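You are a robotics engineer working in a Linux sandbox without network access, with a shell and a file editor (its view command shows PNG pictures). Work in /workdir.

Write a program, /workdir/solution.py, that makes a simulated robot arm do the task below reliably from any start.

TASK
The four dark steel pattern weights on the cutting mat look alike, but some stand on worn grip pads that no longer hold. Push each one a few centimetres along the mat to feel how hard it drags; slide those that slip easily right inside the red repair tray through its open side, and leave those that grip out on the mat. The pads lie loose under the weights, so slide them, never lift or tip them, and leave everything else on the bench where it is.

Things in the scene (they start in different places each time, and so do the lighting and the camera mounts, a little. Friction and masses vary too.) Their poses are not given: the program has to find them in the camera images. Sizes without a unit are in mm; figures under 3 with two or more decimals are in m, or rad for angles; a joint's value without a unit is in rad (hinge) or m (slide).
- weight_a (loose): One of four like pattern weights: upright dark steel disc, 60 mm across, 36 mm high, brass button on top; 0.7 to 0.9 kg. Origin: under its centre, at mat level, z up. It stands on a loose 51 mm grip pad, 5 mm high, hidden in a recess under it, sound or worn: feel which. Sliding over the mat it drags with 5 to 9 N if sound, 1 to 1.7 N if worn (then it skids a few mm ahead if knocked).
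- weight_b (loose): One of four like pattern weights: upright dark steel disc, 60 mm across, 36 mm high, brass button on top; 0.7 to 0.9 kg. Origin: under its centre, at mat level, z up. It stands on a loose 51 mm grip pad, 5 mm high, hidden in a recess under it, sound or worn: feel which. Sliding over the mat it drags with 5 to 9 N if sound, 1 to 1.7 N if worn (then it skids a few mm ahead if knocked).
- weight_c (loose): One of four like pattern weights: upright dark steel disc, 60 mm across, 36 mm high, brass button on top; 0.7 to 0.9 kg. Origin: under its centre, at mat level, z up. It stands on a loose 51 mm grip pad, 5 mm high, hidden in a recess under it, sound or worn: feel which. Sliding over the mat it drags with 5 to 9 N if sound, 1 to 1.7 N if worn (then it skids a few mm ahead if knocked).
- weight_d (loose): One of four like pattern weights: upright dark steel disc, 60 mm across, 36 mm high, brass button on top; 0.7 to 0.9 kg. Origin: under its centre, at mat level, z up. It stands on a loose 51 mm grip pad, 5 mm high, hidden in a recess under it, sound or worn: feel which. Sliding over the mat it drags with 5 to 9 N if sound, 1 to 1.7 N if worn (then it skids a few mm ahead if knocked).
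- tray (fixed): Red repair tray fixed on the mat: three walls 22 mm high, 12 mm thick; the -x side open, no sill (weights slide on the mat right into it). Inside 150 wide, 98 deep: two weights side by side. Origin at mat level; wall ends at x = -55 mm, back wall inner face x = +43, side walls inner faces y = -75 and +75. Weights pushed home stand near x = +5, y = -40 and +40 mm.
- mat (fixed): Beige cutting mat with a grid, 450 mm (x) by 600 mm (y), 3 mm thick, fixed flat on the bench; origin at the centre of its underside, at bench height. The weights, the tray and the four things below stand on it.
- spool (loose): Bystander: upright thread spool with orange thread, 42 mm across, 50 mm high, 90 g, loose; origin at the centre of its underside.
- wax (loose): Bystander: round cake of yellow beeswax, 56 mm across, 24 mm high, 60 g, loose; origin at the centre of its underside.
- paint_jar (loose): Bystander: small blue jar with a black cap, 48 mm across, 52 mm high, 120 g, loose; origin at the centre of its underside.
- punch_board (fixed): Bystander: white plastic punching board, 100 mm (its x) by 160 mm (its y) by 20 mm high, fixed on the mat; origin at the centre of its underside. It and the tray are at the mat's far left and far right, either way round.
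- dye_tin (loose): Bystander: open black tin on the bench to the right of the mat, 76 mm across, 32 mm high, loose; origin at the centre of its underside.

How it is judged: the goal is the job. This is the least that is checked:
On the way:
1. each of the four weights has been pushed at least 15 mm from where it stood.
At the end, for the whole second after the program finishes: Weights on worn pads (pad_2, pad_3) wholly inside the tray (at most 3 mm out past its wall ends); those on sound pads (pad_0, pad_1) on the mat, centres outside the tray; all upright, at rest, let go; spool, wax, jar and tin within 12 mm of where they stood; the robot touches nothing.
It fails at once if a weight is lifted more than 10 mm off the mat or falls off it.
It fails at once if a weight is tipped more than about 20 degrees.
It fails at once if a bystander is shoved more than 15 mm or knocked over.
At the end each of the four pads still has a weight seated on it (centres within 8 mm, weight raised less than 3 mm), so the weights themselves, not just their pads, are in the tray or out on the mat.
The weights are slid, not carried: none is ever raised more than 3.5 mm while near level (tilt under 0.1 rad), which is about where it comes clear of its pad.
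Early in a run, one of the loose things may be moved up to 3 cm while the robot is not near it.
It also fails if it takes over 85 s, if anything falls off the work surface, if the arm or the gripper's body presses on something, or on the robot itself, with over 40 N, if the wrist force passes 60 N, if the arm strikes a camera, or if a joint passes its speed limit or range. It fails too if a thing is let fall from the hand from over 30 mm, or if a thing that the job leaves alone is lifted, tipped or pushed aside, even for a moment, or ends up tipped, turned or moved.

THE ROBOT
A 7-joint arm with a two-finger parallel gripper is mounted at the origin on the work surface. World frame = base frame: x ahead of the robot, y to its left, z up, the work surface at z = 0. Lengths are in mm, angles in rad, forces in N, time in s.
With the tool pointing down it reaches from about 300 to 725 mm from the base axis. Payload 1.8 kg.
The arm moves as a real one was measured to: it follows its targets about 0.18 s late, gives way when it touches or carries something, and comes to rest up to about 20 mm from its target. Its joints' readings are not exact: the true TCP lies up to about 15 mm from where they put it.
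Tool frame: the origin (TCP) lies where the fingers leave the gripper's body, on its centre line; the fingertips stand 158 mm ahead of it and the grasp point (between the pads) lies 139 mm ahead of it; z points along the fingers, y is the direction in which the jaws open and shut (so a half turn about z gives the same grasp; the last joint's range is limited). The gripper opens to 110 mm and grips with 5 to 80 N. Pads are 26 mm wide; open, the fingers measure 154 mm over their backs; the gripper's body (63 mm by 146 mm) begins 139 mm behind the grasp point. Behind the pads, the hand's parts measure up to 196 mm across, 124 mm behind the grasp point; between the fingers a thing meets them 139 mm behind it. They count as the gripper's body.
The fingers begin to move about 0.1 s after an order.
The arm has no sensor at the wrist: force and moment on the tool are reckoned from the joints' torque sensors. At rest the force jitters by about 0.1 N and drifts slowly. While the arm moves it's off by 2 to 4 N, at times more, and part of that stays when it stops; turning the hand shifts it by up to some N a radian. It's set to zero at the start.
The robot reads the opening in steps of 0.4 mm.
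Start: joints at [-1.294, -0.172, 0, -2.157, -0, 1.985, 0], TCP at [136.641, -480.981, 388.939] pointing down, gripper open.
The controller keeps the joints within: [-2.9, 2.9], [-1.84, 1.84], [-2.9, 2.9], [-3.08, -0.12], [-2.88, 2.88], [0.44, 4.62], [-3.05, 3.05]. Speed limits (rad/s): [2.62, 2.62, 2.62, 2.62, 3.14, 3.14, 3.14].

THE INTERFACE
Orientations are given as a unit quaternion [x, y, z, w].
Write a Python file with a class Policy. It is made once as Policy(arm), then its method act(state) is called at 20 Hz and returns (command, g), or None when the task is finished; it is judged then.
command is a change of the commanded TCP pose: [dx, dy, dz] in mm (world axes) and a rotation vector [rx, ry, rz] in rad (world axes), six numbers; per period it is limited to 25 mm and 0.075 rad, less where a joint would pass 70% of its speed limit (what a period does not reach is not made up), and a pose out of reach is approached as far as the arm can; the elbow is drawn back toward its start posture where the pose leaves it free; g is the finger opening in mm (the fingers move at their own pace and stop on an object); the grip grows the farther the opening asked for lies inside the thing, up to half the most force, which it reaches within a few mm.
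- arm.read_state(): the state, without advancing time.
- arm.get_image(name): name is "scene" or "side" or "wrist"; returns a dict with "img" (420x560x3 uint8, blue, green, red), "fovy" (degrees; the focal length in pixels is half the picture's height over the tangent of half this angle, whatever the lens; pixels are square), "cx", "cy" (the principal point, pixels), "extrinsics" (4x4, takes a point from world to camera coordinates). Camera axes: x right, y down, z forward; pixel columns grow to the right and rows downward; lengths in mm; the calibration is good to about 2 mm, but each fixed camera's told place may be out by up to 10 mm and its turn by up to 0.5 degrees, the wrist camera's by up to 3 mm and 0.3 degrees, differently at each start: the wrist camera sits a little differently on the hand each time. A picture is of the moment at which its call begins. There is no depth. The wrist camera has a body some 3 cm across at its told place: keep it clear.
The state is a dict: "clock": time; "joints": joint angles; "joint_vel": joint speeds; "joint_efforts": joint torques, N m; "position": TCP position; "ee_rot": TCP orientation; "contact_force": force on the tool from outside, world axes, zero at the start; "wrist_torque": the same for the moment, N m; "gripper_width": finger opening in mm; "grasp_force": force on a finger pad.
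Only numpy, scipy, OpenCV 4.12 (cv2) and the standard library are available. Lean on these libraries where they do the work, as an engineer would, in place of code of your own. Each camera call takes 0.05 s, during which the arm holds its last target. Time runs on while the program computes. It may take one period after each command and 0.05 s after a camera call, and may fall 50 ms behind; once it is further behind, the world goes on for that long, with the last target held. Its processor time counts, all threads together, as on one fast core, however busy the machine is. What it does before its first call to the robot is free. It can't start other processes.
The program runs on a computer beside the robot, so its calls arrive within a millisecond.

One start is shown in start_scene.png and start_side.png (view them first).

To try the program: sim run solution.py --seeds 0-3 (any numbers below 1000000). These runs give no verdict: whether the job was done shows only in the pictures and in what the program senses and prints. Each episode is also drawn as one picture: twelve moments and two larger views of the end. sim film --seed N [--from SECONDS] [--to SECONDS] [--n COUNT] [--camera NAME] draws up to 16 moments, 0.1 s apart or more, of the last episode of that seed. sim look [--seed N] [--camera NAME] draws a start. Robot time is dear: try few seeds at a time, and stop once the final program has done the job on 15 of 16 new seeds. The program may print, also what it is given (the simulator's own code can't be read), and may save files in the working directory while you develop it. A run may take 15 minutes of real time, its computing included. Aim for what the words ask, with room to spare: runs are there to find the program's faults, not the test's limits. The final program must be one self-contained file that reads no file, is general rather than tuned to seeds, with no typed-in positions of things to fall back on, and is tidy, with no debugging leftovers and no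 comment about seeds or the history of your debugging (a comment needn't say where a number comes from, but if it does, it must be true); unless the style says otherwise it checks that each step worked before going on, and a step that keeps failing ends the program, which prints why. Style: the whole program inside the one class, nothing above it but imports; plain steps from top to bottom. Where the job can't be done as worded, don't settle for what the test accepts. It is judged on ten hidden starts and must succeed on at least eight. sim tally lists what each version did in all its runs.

View /workdir/start_scene.png

View /workdir/start_side.png

```bash
cd /workdir; ls -la; sim --help; sim run --help; sim look --help; sim film --help; nproc; python3 -c "import cv2,scipy,numpy;print(cv2.__version__,scipy.__version__,numpy.__version__)"
```

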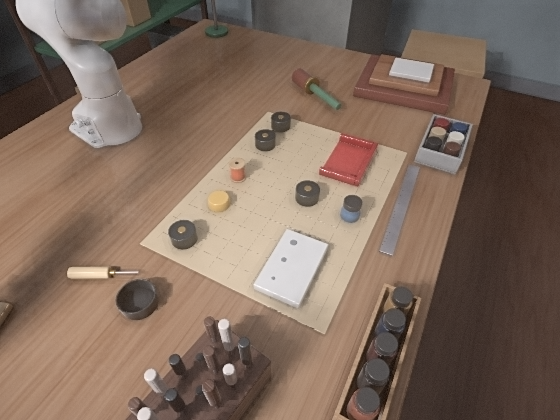

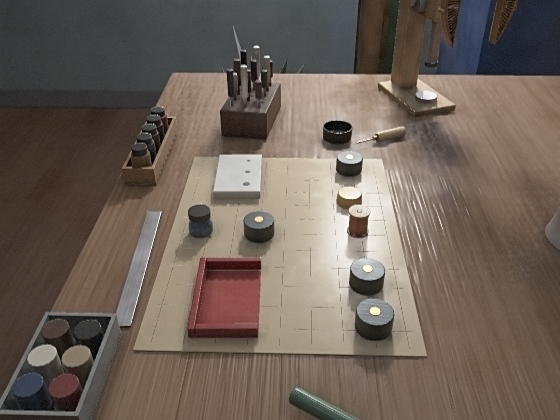

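```text
total 644
drwxr-xr-x  3 agent agent   4096 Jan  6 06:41 .
drwxr-xr-x 23 root  root    4096 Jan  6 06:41 ..
drwxr-xr-x  2 agent agent   4096 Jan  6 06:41 pics
-rw-r--r--  1 agent agent 322024 Jan  1  1970 start_scene.png
-rw-r--r--  1 agent agent 319559 Jan  1  1970 start_side.png
usage: sim [-h] {run,look,film,tally} ...

positional arguments:
  {run,look,film,tally}

options:
  -h, --help            show this help message and exit
usage: sim run [-h] [--seeds SEEDS] [--film] program

positional arguments:
  program

options:
  -h, --help     show this help message and exit
  --seeds SEEDS
  --film
usage: sim look [-h] [--seed SEED] [--camera CAMERA]

options:
  -h, --help       show this help message and exit
  --seed SEED
  --camera CAMERA
usage: sim film [-h] [--seed SEED] [--from START] [--to STOP] [--n N]
                [--camera CAMERA]

options:
  -h, --help       show this help message and exit
  --seed SEED
  --from START
  --to STOP
  --n N
  --camera CAMERA
4
4.12.0 1.16.1 2.3.5
```

```bash
cd /workdir; for s in 0 1 2 3 4 5; do sim look --seed $s; done; sim look --seed 0 --camera wrist; ls pics; sim tally
```

```text
picture: /workdir/pics/look_1.png
picture: /workdir/pics/look_2.png
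picture: /workdir/pics/look_3.png
picture: /workdir/pics/look_4.png
picture: /workdir/pics/look_5.png
picture: /workdir/pics/look_6.png
picture: /workdir/pics/look_7.png
look_1.png
look_2.png
look_3.png
look_4.png
look_5.png
look_6.png
look_7.png
no runs yet
```

```bash
cd /workdir; python3 -c "
import cv2,numpy as np
ims=[cv2.imread(f'pics/look_{i}.png') for i in range(1,8)]
print([i.shape for i in ims])
cv2.imwrite('m.png',np.vstack([np.hstack(ims[0:3]),np.hstack(ims[3:6])]))
"
```

View /workdir/m.png

View /workdir/pics/look_7.png

```text
[(420, 560, 3), (420, 560, 3), (420, 560, 3), (420, 560, 3), (420, 560, 3), (420, 560, 3), (420, 560, 3)]
```

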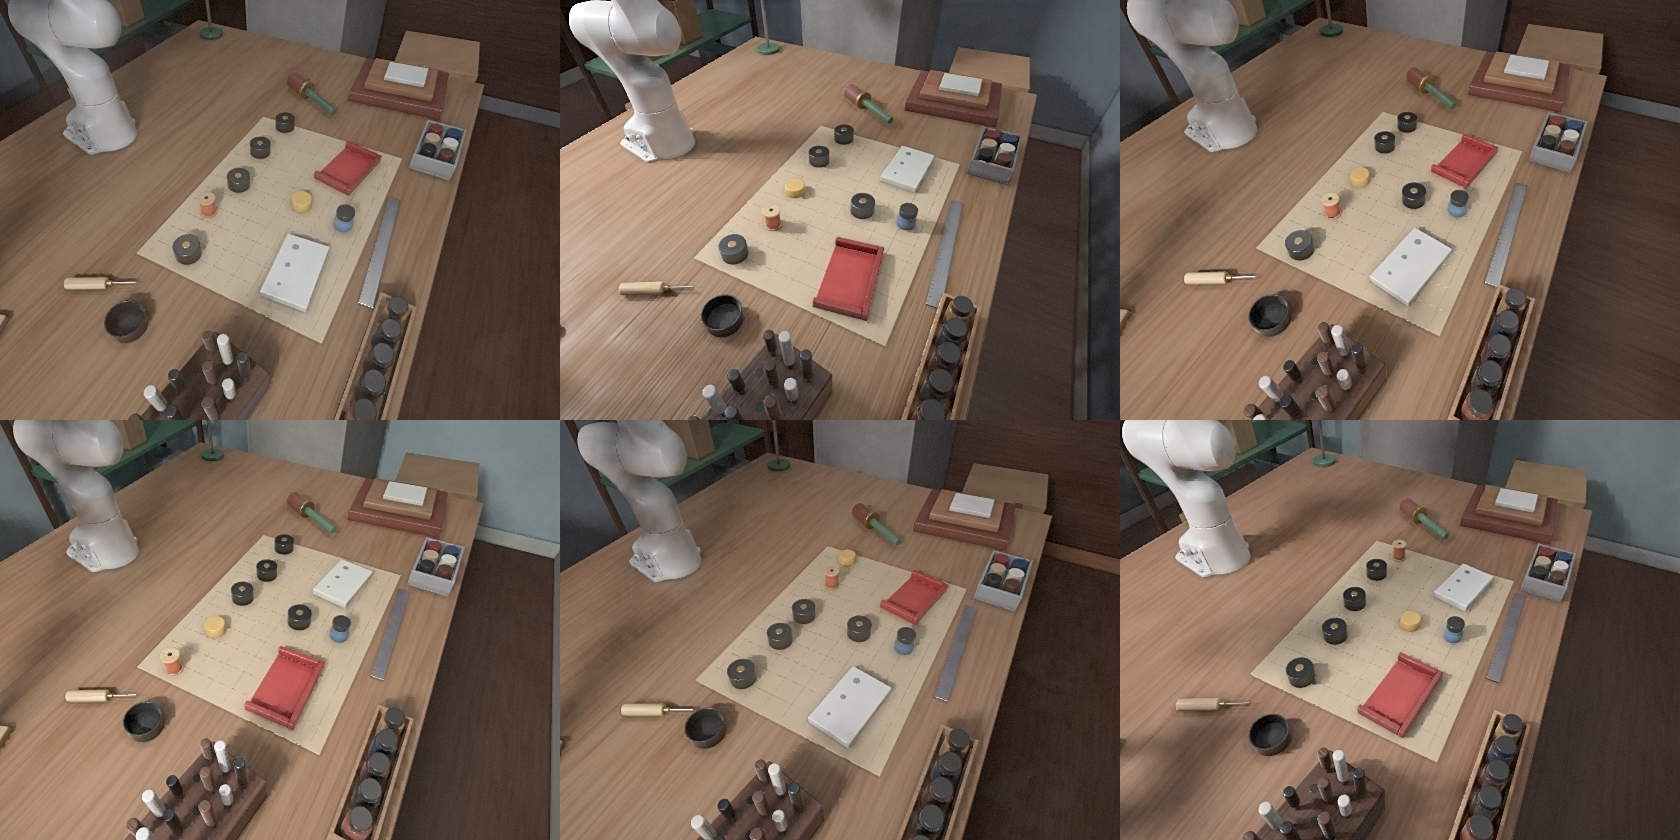

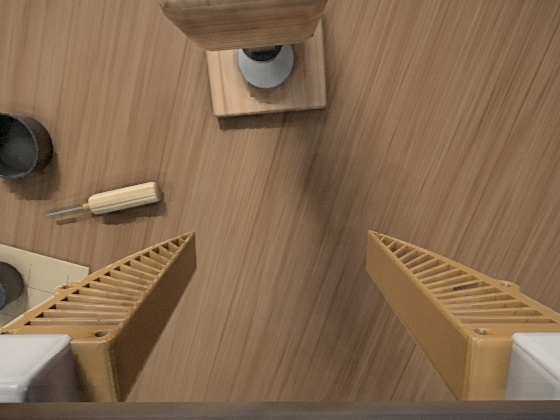

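```bash
cd /workdir; mkdir -p dev; cat > dev/ex1.py <<'E'
import numpy as np, cv2, pickle
from scipy.spatial.transform import Rotation as R
class Policy:
    def __init__(s,arm):
        s.arm=arm; s.log=[]; s.ims=[]; s.gen=s.run(); s.g=110
    def act(s,st):
        s.st=st
        try: c=next(s.gen)
        except StopIteration:
            pickle.dump((s.log,s.ims),open('/workdir/dev/ex1.pkl','wb')); return None
        s.log.append((dict(st),s.p.copy(),s.r.as_quat()))
        return c,s.g
    def snap(s,tag,names=('wrist',)):
        for n in names:
            st=s.arm.read_state(); s.ims.append((tag,n,st,s.arm.get_image(n)))
    def move(s,p,r,T,hold=0.6):
        p0,r0=s.p.copy(),s.r; rv=(r*r0.inv()).as_rotvec(); n=int(T*20)
        for i in range(1,n+1):
            u=i/n; u=u*u*(3-2*u) if T<2.5 else u
            pn=p0+u*(np.array(p)-p0); rn=R.from_rotvec(u*rv)*r0
            c=np.r_[pn-s.p,(rn*s.r.inv()).as_rotvec()]; s.p,s.r=pn,rn
            yield c
        for i in range(int(hold*20)): yield np.zeros(6)
        print(round(s.st['clock'],2),np.round(s.p),np.round(np.array(s.st['position'])-s.p,1),np.round((R.from_quat(s.st['ee_rot'])*s.r.inv()).as_rotvec(),3),np.round(s.st['contact_force'],1))
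    def run(s):
        s.p=np.array(s.st['position'],float); s.r=R.from_quat(s.st['ee_rot'])
        print(s.st, s.r.as_matrix())
        s.snap('start',('scene','side','wrist'))
        D=lambda y:R.from_euler('z',y)*R.from_euler('x',np.pi)
        x=s.r.as_matrix()[:,0]; y0=np.arctan2(x[1],x[0]); base=0 if abs(y0+1.294)<1 else np.pi
        D0=D; D=lambda y:D0(y+base)
        yield from s.move([330,-250,480],D(-0.6),1.6,0)
        yield from s.move([450,-120,480],D(0),1.0); s.snap('a')
        yield from s.move([450,120,480],D(0),1.2); s.snap('b')
        yield from s.move([450,0,560],D(0),1.0); s.snap('c',('scene','side','wrist'))
        s.g=36
        yield from s.move([400,0,280],D(0),1.6); s.snap('d',('scene','side','wrist'))
        yield from s.move([520,0,280],D(0),3.0)
        yield from s.move([520,120,280],D(0),3.0)
        yield from s.move([520,0,280],D(0),3.0)
        yield from s.move([400,0,280],D(0),3.0)
        yield from s.move([520,100,280],D(1.57),2.0); s.snap('e',('scene','side','wrist'))
        yield from s.move([520,-100,280],D(-1.57),2.4); s.snap('f',('scene','side','wrist'))
E
sim run dev/ex1.py --seeds 1
```

```text
seed 1: ran (31.05 s, 0.1 s of it while the program computed)
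  peaks (forces smoothed over 0.04 s; joint_speed as a share of its limit): {'wrist_N': 1.42, 'joint_speed': 0.42}
  printed:
    {'clock': 0.0, 'joints': array([-1.29399939e+00, -1.61637006e-01,  8.28134716e-07, -2.15632738e+00,
            2.36065478e-06,  1.98545391e+00, -1.24341519e-06]), 'joint_vel': array([-1.63722636e-03,  1.40600357e-05,  2.27740819e-03,  1.22466394e-03,
            1.61117841e-03,  8.45806150e-04,  5.60986228e-04]), 'joint_efforts': array([-1.10630272e-02, -2.87752817e+01, -1.68886782e-01,  2.59738741e+01,
            7.64505537e-01,  2.84467397e+00, -3.21887209e-02]), 'position': array([ 136.84452407, -481.69223364,  384.10747258]), 'ee_rot': array([ 0.79788778, -0.60278832, -0.00368424, -0.00278465]), 'contact_force': array([0., 0., 0.]), 'wrist_torque': array([ 0.00653661, -0.01495546,  0.00442472]), 'grasp_force': 0.0, 'gripper_width': 110.376} [[ 2.73265328e-01 -9.61935392e-01 -2.52212372e-03]
     [-9.61894355e-01 -2.73276967e-01  8.88530760e-03]
     [-9.23633018e-03 -2.02993259e-06 -9.99957344e-01]]
    1.85 [ 330. -250.  480.] [-2.9 -9.8 -8.6] [-0.019 -0.    -0.044] [ 1.7  4.4 -0.5]
    3.45 [ 450. -120.  480.] [-0.5  2.  -3.7] [ 0.009 -0.007 -0.016] [1.4 7.7 0.6]
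    5.3 [450. 120. 480.] [-1.3 -1.1 -3.1] [ 0.007 -0.004  0.015] [2.5 7.6 1.7]
    6.95 [450.   0. 560.] [ 2.4  1.8 -3.3] [ 0.011 -0.019 -0.015] [4.1 8.2 0.1]
    9.3 [400.   0. 280.] [-0.1  1.6 -0.3] [ 0.005  0.015 -0.013] [1.7 7.  1. ]
    13.05 [520.   0. 280.] [-2.8  1.5 -2.4] [ 0.01  -0.012 -0.004] [0.8 7.8 1.6]
    16.65 [520. 120. 280.] [-2.3 -0.4 -2.3] [ 0.015 -0.016  0.013] [1.2 6.6 0.6]
    20.25 [520.   0. 280.] [ 9.1  3.3 -4.8] [ 0.004 -0.012 -0.016] [ 1.8  5.9 -0.8]
    23.85 [400.   0. 280.] [ 5.5  3.6 -2.1] [ 0.011  0.009 -0.012] [ 3.7  7.6 -0.1]
    26.45 [520. 100. 280.] [-1.5 -1.6 -3.3] [ 0.005 -0.011 -0.015] [-4.3  8.5 -0.8]
    29.6 [ 520. -100.  280.] [-1.5  1.8 -3.3] [-0.004 -0.011  0.375] [ 1.4  2.7 -0. ]
seed 1 drawn, picture: /workdir/pics/film_1_1.png
1 run
```

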